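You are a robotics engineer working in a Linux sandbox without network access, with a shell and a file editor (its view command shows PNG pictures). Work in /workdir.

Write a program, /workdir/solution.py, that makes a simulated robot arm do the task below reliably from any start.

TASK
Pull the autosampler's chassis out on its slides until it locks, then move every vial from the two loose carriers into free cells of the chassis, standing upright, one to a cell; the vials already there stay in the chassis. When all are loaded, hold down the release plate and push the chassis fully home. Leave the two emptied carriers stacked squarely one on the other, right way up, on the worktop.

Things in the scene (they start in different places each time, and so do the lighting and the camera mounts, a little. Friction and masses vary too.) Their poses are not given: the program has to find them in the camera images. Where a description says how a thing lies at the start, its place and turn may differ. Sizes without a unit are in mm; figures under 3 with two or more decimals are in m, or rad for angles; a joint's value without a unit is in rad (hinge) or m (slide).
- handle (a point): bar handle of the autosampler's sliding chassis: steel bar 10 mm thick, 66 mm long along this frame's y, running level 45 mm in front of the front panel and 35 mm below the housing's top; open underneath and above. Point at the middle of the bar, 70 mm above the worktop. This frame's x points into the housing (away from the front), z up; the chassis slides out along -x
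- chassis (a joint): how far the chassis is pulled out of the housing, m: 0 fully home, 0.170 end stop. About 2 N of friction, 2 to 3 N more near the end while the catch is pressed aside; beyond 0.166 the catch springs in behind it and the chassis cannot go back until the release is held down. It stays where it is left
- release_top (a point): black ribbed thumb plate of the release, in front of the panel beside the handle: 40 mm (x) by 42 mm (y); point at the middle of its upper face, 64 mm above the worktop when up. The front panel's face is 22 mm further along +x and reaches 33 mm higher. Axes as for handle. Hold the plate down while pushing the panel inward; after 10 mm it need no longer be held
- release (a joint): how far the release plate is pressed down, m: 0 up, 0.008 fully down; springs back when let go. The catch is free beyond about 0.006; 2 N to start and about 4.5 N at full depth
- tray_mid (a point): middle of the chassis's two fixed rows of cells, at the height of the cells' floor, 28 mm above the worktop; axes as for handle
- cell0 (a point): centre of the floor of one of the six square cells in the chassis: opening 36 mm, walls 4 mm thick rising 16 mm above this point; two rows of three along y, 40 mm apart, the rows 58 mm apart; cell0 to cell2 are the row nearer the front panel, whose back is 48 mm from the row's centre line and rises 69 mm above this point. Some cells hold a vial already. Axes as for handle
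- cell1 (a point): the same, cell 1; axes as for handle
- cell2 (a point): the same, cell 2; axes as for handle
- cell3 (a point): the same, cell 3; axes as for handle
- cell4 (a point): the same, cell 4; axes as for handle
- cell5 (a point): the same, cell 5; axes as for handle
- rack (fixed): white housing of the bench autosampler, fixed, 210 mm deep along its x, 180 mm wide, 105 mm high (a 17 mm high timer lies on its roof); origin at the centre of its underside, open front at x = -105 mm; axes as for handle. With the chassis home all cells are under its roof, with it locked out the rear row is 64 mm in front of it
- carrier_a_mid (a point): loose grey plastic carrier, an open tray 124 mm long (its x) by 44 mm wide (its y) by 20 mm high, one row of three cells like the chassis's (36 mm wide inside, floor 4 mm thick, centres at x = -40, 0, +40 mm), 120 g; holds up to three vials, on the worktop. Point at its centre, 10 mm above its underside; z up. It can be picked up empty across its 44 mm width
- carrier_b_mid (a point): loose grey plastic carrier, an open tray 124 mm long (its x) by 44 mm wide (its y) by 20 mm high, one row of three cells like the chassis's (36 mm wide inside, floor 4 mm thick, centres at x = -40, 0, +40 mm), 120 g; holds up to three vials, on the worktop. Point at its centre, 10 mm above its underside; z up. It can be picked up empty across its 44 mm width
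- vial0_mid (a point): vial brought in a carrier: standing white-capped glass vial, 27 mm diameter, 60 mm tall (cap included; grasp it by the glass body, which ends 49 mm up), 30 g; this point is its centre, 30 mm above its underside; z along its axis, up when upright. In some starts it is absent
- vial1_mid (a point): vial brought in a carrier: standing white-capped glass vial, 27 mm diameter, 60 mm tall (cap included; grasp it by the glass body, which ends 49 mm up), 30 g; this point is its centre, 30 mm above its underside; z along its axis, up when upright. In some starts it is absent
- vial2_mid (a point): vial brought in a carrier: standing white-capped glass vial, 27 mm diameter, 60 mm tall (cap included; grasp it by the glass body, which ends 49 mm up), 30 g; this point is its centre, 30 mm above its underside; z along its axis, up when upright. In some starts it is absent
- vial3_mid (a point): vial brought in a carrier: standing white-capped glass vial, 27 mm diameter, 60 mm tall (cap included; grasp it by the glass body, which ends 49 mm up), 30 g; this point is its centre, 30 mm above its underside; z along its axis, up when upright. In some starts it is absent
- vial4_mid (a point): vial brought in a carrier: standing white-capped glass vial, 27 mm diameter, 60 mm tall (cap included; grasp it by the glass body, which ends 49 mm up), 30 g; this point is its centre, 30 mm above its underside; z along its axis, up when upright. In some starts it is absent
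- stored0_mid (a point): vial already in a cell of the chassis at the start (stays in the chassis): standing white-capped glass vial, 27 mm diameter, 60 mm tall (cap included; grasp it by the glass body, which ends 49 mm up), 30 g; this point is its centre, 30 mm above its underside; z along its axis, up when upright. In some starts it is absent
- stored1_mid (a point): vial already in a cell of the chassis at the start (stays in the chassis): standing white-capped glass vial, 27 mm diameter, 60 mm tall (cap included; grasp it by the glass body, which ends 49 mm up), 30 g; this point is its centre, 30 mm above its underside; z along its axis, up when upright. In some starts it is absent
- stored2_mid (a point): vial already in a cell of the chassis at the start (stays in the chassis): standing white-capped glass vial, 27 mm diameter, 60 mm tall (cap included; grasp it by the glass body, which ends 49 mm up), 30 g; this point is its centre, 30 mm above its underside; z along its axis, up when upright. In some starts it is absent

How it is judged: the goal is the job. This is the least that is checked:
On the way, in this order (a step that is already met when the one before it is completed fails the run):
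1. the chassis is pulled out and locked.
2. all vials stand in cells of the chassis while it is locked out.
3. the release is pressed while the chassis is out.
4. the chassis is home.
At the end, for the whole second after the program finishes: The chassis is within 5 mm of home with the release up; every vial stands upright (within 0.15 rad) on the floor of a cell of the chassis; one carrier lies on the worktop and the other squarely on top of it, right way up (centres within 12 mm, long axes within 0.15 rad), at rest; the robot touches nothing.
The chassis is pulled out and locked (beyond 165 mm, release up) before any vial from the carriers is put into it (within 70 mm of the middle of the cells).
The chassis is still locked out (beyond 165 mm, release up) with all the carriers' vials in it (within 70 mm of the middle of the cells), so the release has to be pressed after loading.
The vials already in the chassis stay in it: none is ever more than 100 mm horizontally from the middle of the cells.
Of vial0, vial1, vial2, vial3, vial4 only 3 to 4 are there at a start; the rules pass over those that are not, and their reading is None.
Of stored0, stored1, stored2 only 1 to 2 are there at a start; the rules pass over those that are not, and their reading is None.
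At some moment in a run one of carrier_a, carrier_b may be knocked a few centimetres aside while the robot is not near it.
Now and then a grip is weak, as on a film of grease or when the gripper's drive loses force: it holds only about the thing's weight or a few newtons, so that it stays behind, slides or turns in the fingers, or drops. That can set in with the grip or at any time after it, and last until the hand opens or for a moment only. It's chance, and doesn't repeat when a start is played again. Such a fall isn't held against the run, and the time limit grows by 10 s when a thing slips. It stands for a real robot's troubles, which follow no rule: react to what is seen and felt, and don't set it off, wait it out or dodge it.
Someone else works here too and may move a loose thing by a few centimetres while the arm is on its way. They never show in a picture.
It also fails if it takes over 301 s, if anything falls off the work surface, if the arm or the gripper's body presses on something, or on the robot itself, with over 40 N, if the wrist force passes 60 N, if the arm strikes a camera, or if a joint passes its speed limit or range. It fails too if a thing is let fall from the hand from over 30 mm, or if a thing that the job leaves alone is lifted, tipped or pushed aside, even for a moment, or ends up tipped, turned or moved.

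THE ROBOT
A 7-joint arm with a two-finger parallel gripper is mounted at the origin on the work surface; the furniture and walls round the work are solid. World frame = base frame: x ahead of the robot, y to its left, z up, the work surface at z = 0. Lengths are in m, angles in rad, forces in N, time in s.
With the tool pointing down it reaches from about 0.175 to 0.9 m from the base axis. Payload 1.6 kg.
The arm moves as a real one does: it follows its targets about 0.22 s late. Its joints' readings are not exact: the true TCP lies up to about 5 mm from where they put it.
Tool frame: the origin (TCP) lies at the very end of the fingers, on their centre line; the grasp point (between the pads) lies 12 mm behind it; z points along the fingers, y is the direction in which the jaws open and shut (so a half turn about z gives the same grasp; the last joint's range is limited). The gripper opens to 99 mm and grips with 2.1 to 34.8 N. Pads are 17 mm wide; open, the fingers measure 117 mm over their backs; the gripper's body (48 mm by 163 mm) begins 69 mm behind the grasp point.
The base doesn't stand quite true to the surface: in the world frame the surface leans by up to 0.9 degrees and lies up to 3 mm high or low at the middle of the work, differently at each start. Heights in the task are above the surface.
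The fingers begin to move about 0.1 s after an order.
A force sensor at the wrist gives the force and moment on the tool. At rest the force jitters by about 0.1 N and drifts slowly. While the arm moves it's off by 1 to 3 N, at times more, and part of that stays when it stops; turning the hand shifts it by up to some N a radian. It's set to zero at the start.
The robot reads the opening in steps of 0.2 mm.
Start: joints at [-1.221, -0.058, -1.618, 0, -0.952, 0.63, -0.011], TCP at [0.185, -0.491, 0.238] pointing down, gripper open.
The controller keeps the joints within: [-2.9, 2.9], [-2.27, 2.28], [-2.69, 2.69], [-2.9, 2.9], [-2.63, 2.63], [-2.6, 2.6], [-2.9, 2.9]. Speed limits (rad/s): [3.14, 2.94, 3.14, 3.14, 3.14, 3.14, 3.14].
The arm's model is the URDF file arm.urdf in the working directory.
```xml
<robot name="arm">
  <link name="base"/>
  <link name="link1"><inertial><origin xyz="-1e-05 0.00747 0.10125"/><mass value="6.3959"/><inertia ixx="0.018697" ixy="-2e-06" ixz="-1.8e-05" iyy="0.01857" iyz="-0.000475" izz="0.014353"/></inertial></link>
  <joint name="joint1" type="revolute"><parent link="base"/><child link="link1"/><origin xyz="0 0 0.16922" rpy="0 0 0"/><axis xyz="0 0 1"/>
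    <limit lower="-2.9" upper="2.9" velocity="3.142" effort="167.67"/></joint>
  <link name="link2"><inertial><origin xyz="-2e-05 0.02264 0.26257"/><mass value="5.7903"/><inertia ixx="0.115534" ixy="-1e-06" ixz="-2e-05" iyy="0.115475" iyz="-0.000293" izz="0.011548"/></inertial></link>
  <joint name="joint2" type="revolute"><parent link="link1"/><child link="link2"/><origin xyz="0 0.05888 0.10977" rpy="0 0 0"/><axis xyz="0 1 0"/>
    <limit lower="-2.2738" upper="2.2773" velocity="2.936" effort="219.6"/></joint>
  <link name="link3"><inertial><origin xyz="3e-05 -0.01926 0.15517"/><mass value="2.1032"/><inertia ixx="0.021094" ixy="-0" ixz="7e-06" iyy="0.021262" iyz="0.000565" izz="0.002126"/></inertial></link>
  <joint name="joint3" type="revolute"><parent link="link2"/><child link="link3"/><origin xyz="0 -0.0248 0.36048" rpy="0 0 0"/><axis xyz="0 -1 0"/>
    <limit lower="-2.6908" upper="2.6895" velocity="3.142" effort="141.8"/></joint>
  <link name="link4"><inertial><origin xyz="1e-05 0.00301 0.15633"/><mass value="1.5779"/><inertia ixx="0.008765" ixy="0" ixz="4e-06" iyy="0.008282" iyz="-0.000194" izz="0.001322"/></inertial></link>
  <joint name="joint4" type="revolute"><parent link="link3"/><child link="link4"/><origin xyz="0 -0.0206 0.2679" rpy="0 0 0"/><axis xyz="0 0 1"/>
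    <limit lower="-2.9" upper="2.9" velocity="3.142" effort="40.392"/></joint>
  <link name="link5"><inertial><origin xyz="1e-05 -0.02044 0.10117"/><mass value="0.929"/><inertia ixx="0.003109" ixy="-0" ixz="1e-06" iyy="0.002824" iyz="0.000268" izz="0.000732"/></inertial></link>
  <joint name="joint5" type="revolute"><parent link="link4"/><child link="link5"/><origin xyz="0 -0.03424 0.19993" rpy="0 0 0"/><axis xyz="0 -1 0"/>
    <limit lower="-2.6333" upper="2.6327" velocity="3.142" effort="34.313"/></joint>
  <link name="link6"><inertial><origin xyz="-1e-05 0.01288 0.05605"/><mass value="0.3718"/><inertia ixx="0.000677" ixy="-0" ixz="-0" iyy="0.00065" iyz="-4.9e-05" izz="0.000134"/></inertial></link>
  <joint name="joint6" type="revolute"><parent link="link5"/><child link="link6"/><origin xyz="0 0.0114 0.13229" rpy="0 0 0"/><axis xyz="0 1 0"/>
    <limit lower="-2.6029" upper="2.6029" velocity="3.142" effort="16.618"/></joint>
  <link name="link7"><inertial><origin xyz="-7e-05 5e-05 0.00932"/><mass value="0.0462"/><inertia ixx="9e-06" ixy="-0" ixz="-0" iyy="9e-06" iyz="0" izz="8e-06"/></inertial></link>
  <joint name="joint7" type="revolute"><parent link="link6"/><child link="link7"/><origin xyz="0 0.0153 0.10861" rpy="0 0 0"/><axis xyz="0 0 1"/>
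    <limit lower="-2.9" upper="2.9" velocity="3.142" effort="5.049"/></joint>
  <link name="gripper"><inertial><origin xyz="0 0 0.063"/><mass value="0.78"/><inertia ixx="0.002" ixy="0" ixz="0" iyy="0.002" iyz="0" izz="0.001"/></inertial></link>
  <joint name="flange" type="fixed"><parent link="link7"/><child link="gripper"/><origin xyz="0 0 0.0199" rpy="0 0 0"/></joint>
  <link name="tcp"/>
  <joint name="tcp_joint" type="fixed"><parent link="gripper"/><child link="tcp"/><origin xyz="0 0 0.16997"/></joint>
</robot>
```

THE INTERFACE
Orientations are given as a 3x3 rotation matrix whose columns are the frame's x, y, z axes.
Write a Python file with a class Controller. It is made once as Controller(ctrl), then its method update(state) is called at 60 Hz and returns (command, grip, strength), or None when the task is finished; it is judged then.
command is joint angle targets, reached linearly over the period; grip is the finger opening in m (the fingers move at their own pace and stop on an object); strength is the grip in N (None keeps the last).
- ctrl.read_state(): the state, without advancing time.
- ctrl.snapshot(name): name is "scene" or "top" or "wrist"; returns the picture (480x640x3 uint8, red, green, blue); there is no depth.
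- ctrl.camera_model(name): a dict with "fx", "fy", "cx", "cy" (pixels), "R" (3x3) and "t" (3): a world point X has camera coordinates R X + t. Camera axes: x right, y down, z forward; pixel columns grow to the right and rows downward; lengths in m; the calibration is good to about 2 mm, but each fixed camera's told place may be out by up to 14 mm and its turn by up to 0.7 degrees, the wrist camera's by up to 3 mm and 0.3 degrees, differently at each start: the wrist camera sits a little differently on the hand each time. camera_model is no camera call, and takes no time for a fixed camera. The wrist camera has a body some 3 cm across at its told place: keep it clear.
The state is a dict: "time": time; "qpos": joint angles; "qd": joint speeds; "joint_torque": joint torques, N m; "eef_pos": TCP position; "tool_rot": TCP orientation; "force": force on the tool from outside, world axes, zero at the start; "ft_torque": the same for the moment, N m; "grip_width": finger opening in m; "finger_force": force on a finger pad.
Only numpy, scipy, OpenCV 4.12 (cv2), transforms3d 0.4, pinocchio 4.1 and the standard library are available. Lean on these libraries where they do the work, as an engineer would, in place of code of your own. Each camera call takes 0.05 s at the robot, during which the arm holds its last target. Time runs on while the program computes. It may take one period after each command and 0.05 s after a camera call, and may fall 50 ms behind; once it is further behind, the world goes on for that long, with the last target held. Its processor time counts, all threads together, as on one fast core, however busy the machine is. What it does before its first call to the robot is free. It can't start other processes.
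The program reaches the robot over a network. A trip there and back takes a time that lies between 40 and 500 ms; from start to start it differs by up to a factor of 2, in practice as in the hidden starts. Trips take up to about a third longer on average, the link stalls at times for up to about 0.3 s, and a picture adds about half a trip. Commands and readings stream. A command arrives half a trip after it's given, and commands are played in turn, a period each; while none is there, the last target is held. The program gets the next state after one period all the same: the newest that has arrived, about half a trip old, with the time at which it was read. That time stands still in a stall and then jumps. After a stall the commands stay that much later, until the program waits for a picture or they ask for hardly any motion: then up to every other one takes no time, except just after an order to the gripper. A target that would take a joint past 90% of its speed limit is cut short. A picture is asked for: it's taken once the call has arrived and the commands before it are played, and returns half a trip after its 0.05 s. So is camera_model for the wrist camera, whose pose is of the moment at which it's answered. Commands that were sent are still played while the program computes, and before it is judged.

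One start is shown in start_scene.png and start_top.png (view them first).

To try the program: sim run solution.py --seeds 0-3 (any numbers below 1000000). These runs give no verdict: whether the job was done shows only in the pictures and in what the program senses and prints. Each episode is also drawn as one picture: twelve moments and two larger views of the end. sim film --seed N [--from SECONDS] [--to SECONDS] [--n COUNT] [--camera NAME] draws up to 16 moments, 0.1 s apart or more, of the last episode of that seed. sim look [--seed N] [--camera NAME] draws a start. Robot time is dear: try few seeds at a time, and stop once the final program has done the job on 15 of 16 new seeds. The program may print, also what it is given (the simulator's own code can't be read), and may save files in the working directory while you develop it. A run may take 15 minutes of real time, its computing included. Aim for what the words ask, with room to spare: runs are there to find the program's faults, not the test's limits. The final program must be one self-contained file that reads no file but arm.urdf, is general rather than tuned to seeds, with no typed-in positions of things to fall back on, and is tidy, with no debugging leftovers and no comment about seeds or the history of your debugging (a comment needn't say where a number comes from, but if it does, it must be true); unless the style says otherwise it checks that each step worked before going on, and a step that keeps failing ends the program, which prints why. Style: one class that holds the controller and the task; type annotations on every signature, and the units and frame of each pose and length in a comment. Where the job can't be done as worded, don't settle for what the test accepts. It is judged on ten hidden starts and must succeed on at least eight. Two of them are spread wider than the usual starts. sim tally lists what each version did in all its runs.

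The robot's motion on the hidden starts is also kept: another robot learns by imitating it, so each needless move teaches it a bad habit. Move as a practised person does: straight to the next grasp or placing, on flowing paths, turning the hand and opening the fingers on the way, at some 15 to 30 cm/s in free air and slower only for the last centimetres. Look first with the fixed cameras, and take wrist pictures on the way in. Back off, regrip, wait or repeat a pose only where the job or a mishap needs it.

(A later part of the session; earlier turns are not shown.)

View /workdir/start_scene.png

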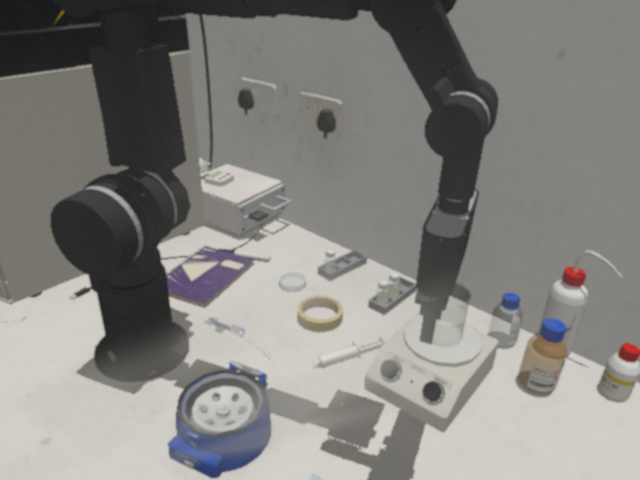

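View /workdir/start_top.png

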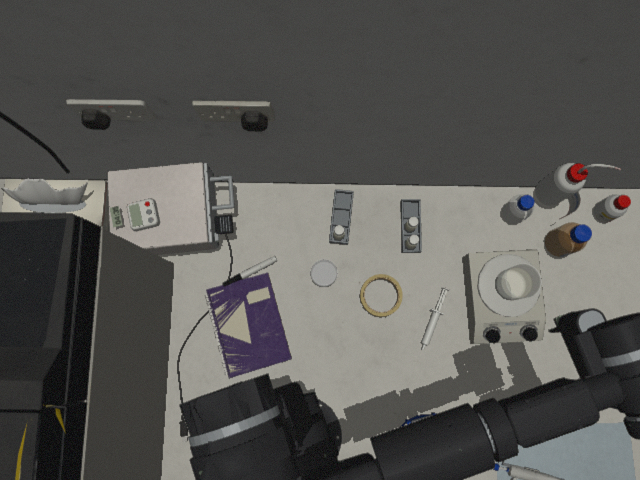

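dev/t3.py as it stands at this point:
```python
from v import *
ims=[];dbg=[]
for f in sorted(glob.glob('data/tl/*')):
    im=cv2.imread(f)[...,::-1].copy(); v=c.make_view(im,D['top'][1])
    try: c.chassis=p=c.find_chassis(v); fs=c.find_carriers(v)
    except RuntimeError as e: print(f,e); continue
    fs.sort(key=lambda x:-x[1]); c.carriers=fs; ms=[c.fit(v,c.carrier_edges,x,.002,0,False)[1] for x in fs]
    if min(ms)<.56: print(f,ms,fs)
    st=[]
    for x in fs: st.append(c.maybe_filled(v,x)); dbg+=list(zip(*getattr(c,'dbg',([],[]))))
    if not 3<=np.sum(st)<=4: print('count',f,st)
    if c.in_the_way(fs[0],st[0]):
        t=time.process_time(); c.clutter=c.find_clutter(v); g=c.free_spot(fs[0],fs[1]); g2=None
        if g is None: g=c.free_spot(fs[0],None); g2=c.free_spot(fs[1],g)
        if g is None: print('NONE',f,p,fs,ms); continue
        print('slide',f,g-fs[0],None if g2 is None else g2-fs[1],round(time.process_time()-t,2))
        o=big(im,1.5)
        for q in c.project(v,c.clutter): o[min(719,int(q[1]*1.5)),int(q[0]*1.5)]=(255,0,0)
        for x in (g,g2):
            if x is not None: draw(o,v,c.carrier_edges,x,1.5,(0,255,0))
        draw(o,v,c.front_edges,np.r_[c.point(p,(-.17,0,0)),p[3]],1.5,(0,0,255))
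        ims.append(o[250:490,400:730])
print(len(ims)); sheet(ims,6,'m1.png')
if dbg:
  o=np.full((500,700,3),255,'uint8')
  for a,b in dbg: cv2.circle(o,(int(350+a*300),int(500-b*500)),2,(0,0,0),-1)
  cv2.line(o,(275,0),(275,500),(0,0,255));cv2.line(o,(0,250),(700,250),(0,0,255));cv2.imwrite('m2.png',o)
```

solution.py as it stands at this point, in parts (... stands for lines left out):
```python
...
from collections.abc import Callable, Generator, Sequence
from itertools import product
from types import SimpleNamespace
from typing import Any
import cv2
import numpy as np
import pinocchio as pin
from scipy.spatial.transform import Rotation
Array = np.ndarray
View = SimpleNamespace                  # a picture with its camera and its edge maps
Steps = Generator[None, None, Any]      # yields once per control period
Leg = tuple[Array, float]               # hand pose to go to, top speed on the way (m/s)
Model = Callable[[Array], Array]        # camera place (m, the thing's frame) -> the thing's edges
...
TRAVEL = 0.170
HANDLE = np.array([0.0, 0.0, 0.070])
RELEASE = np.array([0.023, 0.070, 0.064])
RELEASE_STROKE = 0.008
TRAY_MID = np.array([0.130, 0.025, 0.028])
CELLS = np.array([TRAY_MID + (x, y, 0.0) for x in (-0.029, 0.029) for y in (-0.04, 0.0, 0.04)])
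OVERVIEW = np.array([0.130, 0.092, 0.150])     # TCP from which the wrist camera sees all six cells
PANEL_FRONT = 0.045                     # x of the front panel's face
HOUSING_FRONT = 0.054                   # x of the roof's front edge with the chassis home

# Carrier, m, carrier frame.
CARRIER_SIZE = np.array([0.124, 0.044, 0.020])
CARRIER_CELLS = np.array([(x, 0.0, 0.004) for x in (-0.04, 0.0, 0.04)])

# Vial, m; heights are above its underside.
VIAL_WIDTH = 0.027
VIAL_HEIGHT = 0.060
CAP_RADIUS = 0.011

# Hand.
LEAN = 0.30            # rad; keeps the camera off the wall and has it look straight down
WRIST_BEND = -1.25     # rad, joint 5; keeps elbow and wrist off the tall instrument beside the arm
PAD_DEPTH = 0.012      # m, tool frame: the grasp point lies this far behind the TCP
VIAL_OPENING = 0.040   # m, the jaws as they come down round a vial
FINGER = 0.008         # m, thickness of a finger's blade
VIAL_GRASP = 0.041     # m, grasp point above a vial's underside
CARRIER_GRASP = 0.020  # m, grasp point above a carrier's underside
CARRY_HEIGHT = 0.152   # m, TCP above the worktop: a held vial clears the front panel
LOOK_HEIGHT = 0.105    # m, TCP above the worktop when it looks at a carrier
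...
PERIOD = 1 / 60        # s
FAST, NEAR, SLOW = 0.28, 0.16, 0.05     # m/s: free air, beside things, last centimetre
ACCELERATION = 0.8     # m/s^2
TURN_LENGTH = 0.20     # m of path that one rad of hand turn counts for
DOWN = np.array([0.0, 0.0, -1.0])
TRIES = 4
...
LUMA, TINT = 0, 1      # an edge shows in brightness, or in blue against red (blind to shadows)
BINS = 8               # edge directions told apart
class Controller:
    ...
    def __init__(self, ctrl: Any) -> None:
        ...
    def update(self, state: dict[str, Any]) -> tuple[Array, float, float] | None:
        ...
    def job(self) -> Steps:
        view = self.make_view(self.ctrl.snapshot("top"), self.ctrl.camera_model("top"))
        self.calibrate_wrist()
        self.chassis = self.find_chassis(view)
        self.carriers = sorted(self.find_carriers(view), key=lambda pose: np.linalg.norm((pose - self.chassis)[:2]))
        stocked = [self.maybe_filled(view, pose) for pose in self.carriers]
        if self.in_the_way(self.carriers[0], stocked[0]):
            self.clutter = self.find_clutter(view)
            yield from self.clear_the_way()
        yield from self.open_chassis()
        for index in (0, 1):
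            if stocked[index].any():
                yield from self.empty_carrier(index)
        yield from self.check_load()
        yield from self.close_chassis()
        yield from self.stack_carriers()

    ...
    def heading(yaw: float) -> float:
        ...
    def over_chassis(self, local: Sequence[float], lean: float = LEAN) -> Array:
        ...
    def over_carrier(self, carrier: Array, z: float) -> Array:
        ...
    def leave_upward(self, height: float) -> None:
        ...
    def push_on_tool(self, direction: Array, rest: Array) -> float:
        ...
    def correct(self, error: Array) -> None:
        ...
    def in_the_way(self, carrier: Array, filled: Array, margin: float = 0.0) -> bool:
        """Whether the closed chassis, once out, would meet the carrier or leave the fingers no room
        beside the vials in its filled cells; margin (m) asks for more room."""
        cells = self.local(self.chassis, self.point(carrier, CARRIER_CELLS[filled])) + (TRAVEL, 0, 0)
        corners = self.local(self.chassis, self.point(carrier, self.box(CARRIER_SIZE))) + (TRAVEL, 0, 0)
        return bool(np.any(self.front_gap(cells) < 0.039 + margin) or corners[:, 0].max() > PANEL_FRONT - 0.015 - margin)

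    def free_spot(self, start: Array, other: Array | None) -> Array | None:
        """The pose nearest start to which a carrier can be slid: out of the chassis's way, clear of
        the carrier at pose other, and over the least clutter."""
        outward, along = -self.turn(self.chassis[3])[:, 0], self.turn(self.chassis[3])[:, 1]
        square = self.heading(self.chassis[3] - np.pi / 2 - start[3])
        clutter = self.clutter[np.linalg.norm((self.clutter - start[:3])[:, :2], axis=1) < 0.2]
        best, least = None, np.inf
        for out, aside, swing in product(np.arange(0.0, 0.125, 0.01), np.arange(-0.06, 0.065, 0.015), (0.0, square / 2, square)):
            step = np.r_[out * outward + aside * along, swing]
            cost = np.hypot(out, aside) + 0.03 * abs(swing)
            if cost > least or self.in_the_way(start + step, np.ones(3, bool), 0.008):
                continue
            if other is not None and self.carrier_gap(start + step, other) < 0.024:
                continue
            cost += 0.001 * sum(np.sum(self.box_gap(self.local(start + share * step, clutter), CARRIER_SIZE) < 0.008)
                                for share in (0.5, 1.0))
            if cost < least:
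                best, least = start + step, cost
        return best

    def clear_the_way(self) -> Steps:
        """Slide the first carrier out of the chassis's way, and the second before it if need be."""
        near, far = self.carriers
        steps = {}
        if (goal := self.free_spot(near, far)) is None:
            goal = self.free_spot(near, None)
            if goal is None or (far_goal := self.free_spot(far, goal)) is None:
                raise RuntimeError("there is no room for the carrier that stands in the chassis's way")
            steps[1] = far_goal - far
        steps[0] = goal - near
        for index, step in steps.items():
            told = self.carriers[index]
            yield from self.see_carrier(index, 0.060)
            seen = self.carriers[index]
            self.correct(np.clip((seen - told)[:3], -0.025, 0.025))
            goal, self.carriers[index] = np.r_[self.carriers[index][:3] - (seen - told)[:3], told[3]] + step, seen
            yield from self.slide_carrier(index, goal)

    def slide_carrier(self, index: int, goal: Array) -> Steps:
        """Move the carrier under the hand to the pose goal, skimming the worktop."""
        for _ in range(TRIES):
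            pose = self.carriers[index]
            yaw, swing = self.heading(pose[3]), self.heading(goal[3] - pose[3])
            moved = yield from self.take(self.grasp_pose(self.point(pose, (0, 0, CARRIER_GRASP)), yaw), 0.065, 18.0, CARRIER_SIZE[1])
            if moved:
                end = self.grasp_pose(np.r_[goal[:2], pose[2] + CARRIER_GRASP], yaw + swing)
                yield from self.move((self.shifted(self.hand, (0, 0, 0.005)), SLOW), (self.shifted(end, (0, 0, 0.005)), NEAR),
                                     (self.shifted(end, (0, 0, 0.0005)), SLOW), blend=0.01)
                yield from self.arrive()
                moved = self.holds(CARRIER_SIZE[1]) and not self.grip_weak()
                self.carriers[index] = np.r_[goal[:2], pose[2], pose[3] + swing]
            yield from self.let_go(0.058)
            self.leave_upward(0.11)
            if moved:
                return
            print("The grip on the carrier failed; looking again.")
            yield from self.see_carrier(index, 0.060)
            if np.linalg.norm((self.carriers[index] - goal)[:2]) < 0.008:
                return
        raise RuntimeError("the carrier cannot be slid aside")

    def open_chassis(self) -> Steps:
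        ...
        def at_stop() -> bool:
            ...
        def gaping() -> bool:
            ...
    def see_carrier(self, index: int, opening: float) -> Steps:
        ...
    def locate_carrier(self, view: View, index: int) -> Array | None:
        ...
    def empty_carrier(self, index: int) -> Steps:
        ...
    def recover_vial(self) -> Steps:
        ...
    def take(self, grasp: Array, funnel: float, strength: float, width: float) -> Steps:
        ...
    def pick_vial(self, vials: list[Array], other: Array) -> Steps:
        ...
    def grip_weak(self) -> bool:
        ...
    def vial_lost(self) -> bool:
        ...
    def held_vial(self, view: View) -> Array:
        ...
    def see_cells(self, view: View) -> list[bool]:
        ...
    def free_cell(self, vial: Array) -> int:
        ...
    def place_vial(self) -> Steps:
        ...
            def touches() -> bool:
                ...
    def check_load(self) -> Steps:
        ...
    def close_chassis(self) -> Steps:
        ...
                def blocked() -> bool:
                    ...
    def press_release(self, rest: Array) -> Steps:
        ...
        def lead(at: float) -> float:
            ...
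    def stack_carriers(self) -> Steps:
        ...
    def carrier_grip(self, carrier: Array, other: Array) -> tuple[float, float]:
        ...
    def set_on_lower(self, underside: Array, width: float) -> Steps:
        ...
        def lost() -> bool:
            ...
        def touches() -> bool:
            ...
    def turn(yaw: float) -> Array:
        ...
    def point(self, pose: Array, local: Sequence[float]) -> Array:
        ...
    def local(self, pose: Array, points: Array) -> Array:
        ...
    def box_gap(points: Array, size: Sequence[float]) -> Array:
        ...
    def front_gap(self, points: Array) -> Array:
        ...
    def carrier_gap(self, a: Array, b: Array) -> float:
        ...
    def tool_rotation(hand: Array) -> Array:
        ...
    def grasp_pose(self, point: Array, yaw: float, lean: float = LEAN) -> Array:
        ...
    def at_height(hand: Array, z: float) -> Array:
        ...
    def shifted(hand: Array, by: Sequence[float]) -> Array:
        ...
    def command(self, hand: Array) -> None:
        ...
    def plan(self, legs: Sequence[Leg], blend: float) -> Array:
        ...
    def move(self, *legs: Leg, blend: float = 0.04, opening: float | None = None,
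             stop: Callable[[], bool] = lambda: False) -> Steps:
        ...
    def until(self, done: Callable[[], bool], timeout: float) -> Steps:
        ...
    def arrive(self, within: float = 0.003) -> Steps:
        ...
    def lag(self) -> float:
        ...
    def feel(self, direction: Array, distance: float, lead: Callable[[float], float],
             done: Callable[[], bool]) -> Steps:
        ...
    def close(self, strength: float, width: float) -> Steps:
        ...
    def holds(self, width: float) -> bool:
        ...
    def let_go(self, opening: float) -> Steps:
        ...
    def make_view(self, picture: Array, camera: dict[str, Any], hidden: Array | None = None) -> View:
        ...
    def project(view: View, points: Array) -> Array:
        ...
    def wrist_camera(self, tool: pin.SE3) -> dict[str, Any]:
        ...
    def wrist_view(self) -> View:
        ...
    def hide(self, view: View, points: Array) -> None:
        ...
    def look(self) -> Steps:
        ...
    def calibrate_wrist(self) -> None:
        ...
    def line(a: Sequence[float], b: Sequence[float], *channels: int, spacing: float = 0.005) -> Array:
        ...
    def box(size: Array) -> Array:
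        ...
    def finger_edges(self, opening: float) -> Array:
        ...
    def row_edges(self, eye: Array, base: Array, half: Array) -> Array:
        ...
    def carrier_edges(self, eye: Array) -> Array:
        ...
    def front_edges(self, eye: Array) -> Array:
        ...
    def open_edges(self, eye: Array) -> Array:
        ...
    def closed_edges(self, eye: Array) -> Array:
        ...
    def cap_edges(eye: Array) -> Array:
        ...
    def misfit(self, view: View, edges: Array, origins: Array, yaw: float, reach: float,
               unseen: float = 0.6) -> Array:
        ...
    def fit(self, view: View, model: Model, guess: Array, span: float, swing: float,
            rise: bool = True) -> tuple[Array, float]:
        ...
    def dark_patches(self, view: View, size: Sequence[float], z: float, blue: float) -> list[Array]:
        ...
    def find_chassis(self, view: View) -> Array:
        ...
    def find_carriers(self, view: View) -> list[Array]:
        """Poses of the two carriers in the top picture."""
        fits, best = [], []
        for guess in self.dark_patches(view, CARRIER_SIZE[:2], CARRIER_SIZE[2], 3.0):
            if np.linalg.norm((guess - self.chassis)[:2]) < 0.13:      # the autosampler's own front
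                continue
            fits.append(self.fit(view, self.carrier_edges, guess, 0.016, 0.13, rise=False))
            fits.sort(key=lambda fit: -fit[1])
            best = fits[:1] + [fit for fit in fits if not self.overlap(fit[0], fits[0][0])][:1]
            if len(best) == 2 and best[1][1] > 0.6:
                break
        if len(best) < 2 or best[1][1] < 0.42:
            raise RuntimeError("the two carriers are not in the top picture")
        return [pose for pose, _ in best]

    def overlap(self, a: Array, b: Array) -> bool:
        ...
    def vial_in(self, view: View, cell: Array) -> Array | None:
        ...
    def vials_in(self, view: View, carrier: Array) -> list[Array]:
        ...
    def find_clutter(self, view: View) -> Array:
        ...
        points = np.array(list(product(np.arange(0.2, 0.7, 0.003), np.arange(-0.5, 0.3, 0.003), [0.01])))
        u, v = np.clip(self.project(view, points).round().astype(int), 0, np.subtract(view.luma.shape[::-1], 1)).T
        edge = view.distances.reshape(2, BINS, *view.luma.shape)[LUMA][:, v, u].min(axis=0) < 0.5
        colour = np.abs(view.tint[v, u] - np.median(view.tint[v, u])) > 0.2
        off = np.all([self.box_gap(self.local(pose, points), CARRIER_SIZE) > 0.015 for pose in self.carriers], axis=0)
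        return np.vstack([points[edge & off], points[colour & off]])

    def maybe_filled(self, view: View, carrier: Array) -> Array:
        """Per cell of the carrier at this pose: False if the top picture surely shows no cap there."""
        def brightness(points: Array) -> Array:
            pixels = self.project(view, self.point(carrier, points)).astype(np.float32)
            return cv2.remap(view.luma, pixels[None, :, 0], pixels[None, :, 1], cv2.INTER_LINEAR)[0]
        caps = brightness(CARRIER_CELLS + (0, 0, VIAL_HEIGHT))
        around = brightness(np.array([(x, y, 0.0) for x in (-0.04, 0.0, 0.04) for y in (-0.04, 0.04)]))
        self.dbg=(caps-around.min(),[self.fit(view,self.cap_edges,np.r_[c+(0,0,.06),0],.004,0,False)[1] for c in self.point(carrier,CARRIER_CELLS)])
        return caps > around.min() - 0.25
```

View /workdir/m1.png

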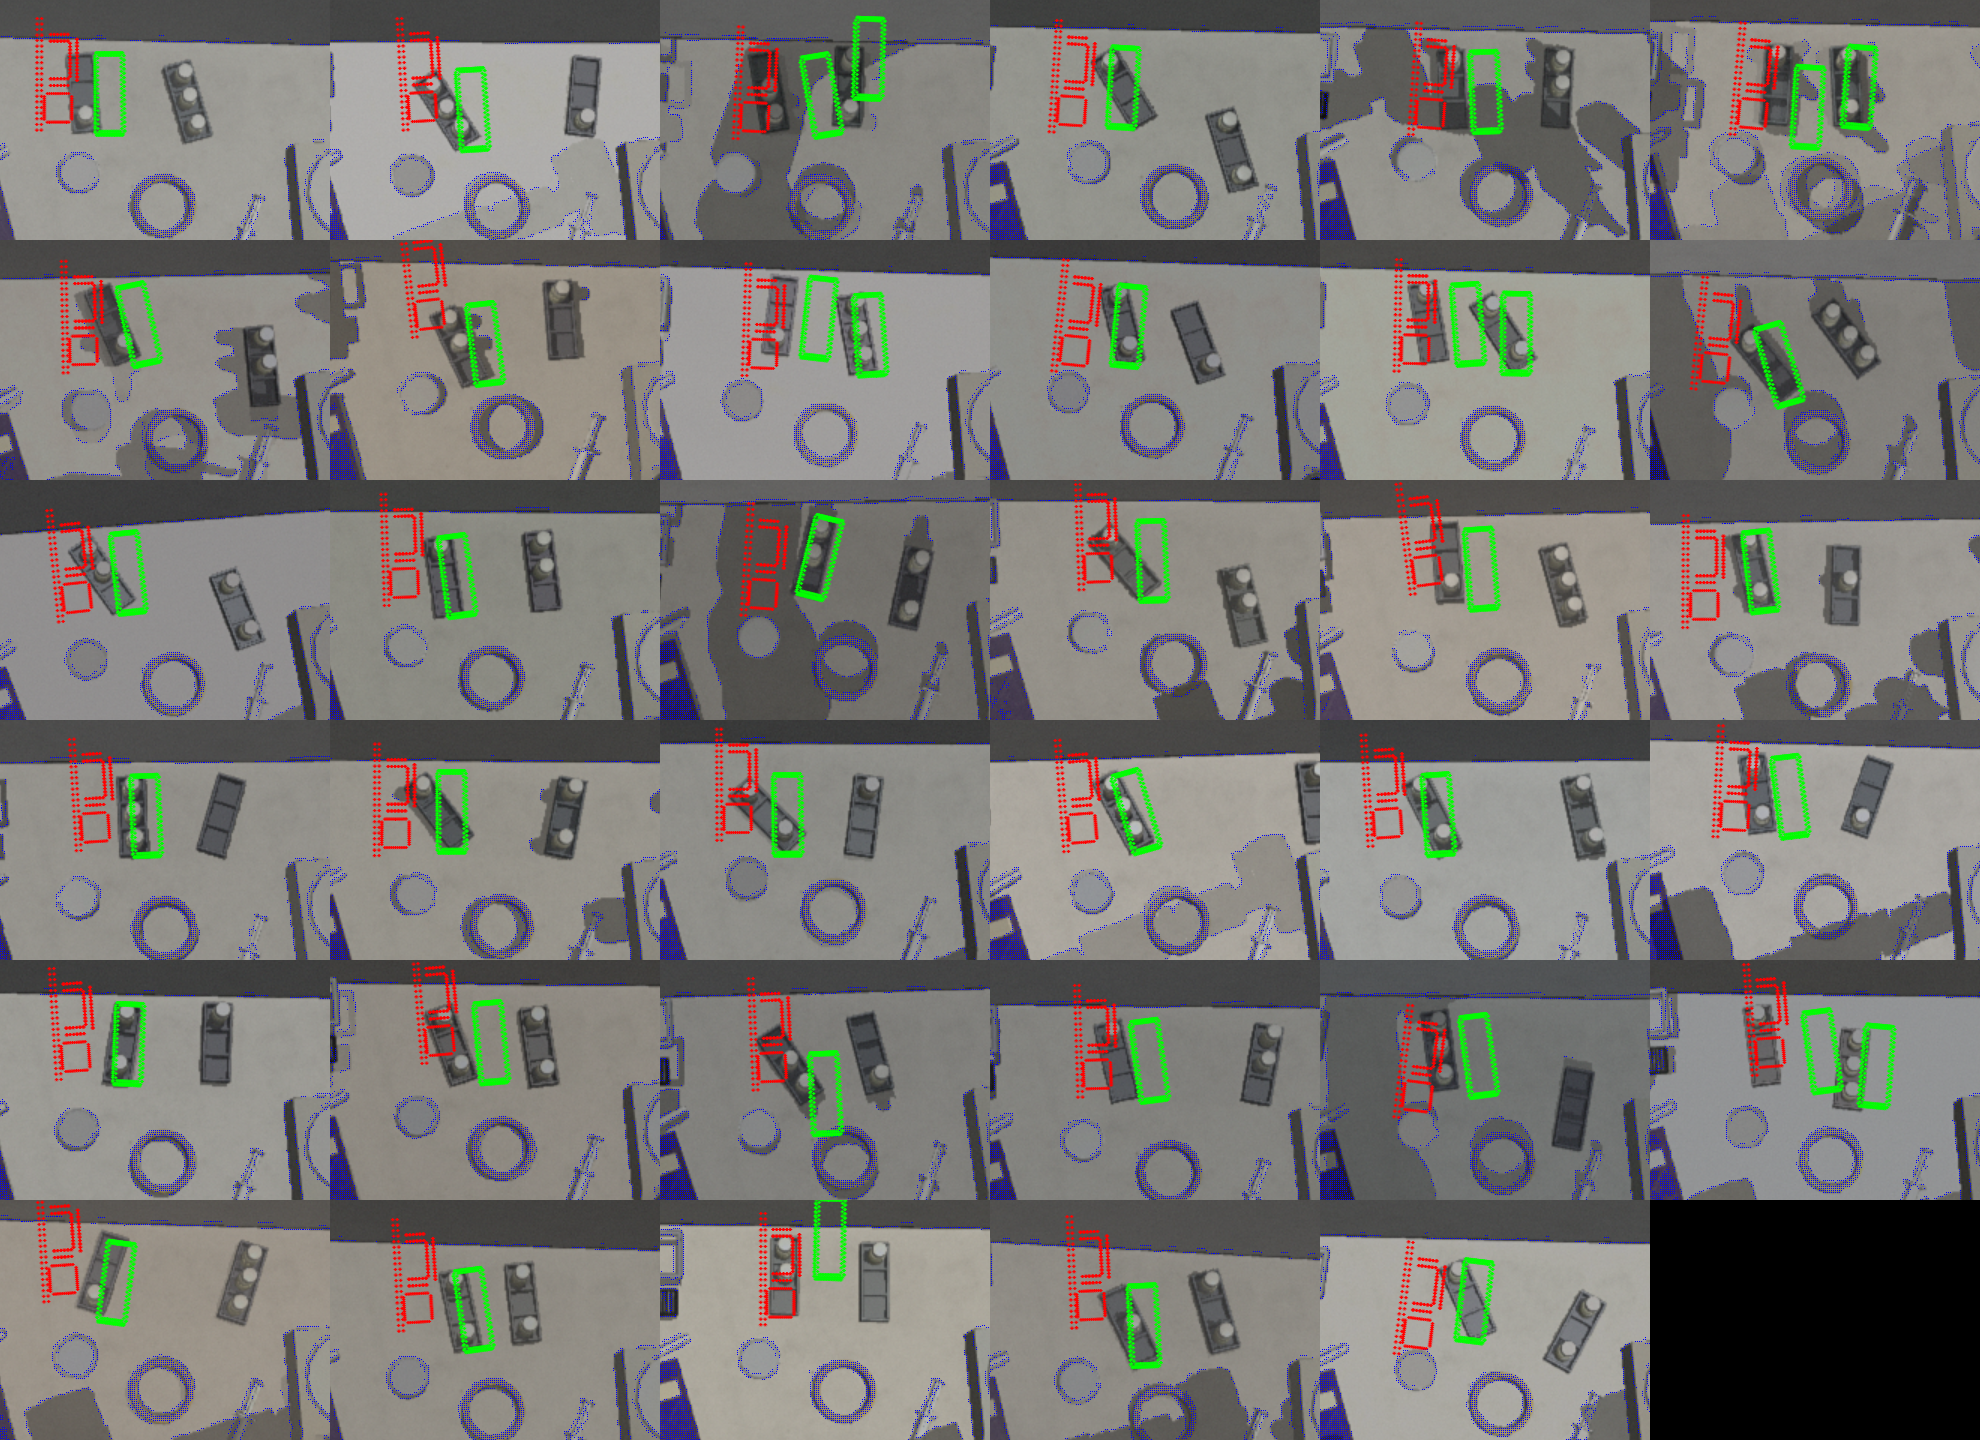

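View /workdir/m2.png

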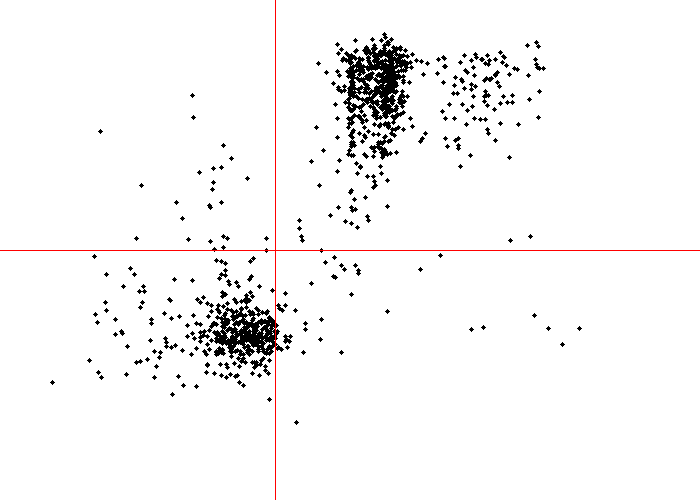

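```bash
cd /workdir; cat > dev/ed.py <<'E'
s=open('solution.py').read()
def rep(a,b):
    global s
    assert s.count(a)>=1,a
    s=s.replace(a,b)
def between(a,b,new):
    global s
    i=s.index(a); j=s.index(b,i) if b else len(s); s=s[:i]+new+s[j:]
def save(): open('solution.py','w').write(s)
E
python - <<'E'
exec(open('dev/ed.py').read())
rep("""            if np.linalg.norm((guess - self.chassis)[:2]) < 0.13:      # the autosampler's own front
""","""            if self.local(self.chassis, guess[:3])[0] > -0.06:      # not in front of the autosampler
""")
between("    def maybe_filled",None,'''    def maybe_filled(self, view: View, carrier: Array) -> Array:
        """Per cell of the carrier at this pose: False if the top picture shows neither the
        brightness of a cap nor its rim."""
        caps = self.point(carrier, CARRIER_CELLS + (0, 0, VIAL_HEIGHT))
        around = self.point(carrier, list(product((-0.04, 0.0, 0.04), (-0.04, 0.04), (0.0,))))
        u, v = self.project(view, np.vstack([caps, around])).round().astype(int).T
        luma = view.luma[v, u]
        rim = np.array([self.fit(view, self.cap_edges, np.r_[cap, 0.0], 0.004, 0.0, rise=False)[1] for cap in caps])
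        return (luma[:3] > luma[3:].min() - 0.2) | (rim > 0.46)
''')
between("    def free_spot","        for index, step in steps",'''    def free_spot(self, start: Array, other: Array | None) -> tuple[Array, float]:
        """Where to slide a carrier from the pose start: out of the chassis's way and clear of the
        carrier at pose other. Returns the pose and its cost: the way (m) and the clutter met."""
        outward, along = -self.turn(self.chassis[3])[:, 0], self.turn(self.chassis[3])[:, 1]
        square = self.heading(self.chassis[3] - np.pi / 2 - start[3])
        clutter = self.clutter[np.linalg.norm((self.clutter - start[:3])[:, :2], axis=1) < 0.2]
        corners = self.box(CARRIER_SIZE)
        # The worktop surely reaches as far back (m, world x) as the things that stand on it.
        back = max(self.point(self.chassis, (HOUSING_FRONT, TRAY_MID[1] - 0.07, 0.0))[0],
                   *(self.point(pose, corners)[:, 0].max() + 0.005 for pose in self.carriers))
        best, least = start, np.inf
        for out, aside, swing in product(np.arange(13) * 0.01, np.arange(-4, 5) * 0.015, (0.0, square / 2, square)):
            step = np.r_[out * outward + aside * along, swing]
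            goal, cost = start + step, np.hypot(out, aside) + 0.03 * abs(swing)
            if (cost > least or self.point(goal, corners)[:, 0].max() > back or self.in_the_way(goal, np.ones(3, bool), 0.008)
                    or other is not None and self.carrier_gap(goal, other) < 0.024):
                continue
            cost += 0.002 * sum(np.sum(self.box_gap(self.local(start + share * step, clutter), CARRIER_SIZE) < 0.012)
                                for share in (0.5, 1.0))
            if cost < least:
                best, least = goal, cost
        return best, least

    def plan_slides(self) -> dict[int, Array]:
        """Change of pose (m, rad, world frame) per carrier that has to make way, in order."""
        near, far = self.carriers
        alone, cost_alone = self.free_spot(near, far)
        pushing, cost_near = self.free_spot(near, None)
        yielding, cost_far = self.free_spot(far, pushing)
        if cost_near + cost_far + 0.06 < cost_alone:
            return {1: yielding - far, 0: pushing - near}
        if np.isinf(cost_alone):
            raise RuntimeError("there is no room for the carrier that stands in the chassis's way")
        return {0: alone - near}

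    def clear_the_way(self) -> Steps:
        """Slide the first carrier out of the chassis's way, and the second before it if need be."""
''')
between("        for index, step in steps","    def slide_carrier",'''        for index, step in self.plan_slides().items():
            told = self.carriers[index]
            yield from self.see_carrier(index, 0.060)
            seen, self.carriers[index] = self.carriers[index], told
            self.correct(np.clip((seen - told)[:3], -0.025, 0.025))
            goal, self.carriers[index] = self.carriers[index] + step, seen
            yield from self.slide_carrier(index, goal)

''')
rep("        if self.in_the_way(self.carriers[0], stocked[0]):","        if np.sum(stocked) < FEWEST_VIALS:\n            stocked = [np.ones(3, bool)] * 2\n        if self.in_the_way(self.carriers[0], stocked[0]):")
rep("VIAL_WIDTH = ","FEWEST_VIALS = 3       # in the two carriers together\nVIAL_WIDTH = ")
save()
s=open('dev/t3.py').read()
between("        t=time","        o=big","        t=time.process_time(); c.clutter=c.find_clutter(v); pl=c.plan_slides(); g=fs[0]+pl[0]; g2=fs[1]+pl[1] if 1 in pl else None; print('slide',f,pl,round(time.process_time()-t,2))\n")
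rep("if not 3<=np.sum(st)<=4","if np.sum(st)<3")
open('dev/t3.py','w').write(s)
E
python dev/t3.py
```

View /workdir/m1.png

```text
data/tl/look_100.png [0.6950675547122955, 0.5301362574100494] [array([ 0.3966, -0.2139,  0.    , -0.2962]), array([ 0.441 , -0.3539,  0.    , -0.0981])]
slide data/tl/look_103.png {0: array([-0.0006, -0.04  ,  0.    , -0.0851])} 0.04
slide data/tl/look_48.png {0: array([ 0.0016, -0.04  ,  0.    , -0.5048])} 0.04
slide data/tl/look_51.png {1: array([-0.065, -0.076,  0.   ,  0.   ]), 0: array([-0.0057, -0.0898,  0.    ,  0.    ])} 0.12
slide data/tl/look_53.png {0: array([ 0.    ,  0.    ,  0.    , -0.5989])} 0.03
slide data/tl/look_62.png {0: array([-0.0046, -0.0498,  0.    ,  0.    ])} 0.09
slide data/tl/look_68.png {1: array([ 0.005 , -0.0911,  0.    ,  0.    ]), 0: array([ 0.0039, -0.101 ,  0.    ,  0.    ])} 0.14
slide data/tl/look_78.png {0: array([-0.0149, -0.05  ,  0.    ,  0.    ])} 0.05
slide data/tl/look_80.png {0: array([ 0.0038, -0.0398,  0.    , -0.3052])} 0.13
slide data/tl/look_81.png {1: array([-0.0011, -0.02  ,  0.    , -0.0883]), 0: array([-0.0032, -0.0599,  0.    ,  0.    ])} 0.06
slide data/tl/look_90.png {0: array([-0.0012, -0.0099,  0.    , -0.3291])} 0.04
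data/tl/look_91.png [0.6824456751346588, 0.5483838319778442] [array([ 0.4278, -0.1212,  0.    ,  0.0175]), array([ 0.4317, -0.3084,  0.    ,  0.1459])]
slide data/tl/look_97.png {1: array([-0.0008, -0.02  ,  0.    , -0.5866]), 0: array([-0.0023, -0.06  ,  0.    , -0.0883])} 0.05
slide data/tl/look_99.png {0: array([-0.0023, -0.0199,  0.    , -0.3811])} 0.04
slide data/tl/s201.png {0: array([-0.0114, -0.0412,  0.    , -0.471 ])} 0.04
slide data/tl/s202.png {0: array([ 0.0003, -0.02  ,  0.    ,  0.    ])} 0.03
slide data/tl/s205.png {0: array([-0.0009, -0.01  ,  0.    ,  0.    ])} 0.03
slide data/tl/s212.png {0: array([ 0.0006, -0.04  ,  0.    , -0.6594])} 0.04
slide data/tl/s220.png {0: array([-0.0095, -0.0513,  0.    ,  0.    ])} 0.04
slide data/tl/s231.png {0: array([-0.0002, -0.01  ,  0.    , -0.2241])} 0.03
slide data/tl/s237.png {0: array([ 0.0009, -0.02  ,  0.    ,  0.    ])} 0.03
slide data/tl/s247.png {0: array([-0.0003, -0.02  ,  0.    , -0.6324])} 0.03
slide data/tl/s252.png {0: array([-0.0004, -0.03  ,  0.    , -0.7779])} 0.04
slide data/tl/s259.png {0: array([ 0.0012, -0.02  ,  0.    , -0.199 ])} 0.03
slide data/tl/s262.png {0: array([ 0.0005, -0.01  ,  0.    , -0.3746])} 0.03
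slide data/tl/s268.png {0: array([-0.0032, -0.0499,  0.    ,  0.    ])} 0.05
slide data/tl/s269.png {0: array([ 0.0005, -0.01  ,  0.    ,  0.1106])} 0.03
slide data/tl/s276.png {0: array([ 0.0039, -0.0599,  0.    , -0.254 ])} 0.05
slide data/tl/s278.png {1: array([ 0.    ,  0.    ,  0.    , -0.2174]), 0: array([ 0.0162, -0.0496,  0.    , -0.5369])} 0.06
slide data/tl/s282.png {0: array([ 0.0005, -0.05  ,  0.    , -0.0996])} 0.04
slide data/tl/s283.png {0: array([-0.0084, -0.0594,  0.    ,  0.    ])} 0.05
slide data/tl/s284.png {1: array([ 0.0022, -0.0399,  0.    ,  0.    ]), 0: array([-0.01  , -0.0907,  0.    ,  0.    ])} 0.07
slide data/tl/s298.png {0: array([-0.014 , -0.0207,  0.    ,  0.2035])} 0.04
slide data/tl/s306.png {0: array([ 0.0008, -0.02  ,  0.    , -0.0782])} 0.04
slide data/tl/s309.png {1: array([-0.0002, -0.01  ,  0.    ,  0.    ]), 0: array([-0.0016, -0.07  ,  0.    ,  0.    ])} 0.05
data/tl/s317.png [0.5766314566135406, 0.5357164740562439] [array([ 0.4363, -0.1466,  0.    ,  0.3113]), array([ 0.3763, -0.2572,  0.    , -0.7399])]
data/tl/s324.png [0.6464599370956421, 0.5289139747619629] [array([ 0.4776, -0.1608,  0.    , -0.046 ]), array([ 0.4238, -0.2737,  0.    , -0.3056])]
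slide data/tl/s329.png {0: array([ 0.0005, -0.02  ,  0.    , -0.3969])} 0.04
slide data/tl/s336.png {0: array([-0.0014, -0.0099,  0.    , -0.5229])} 0.04
35
```

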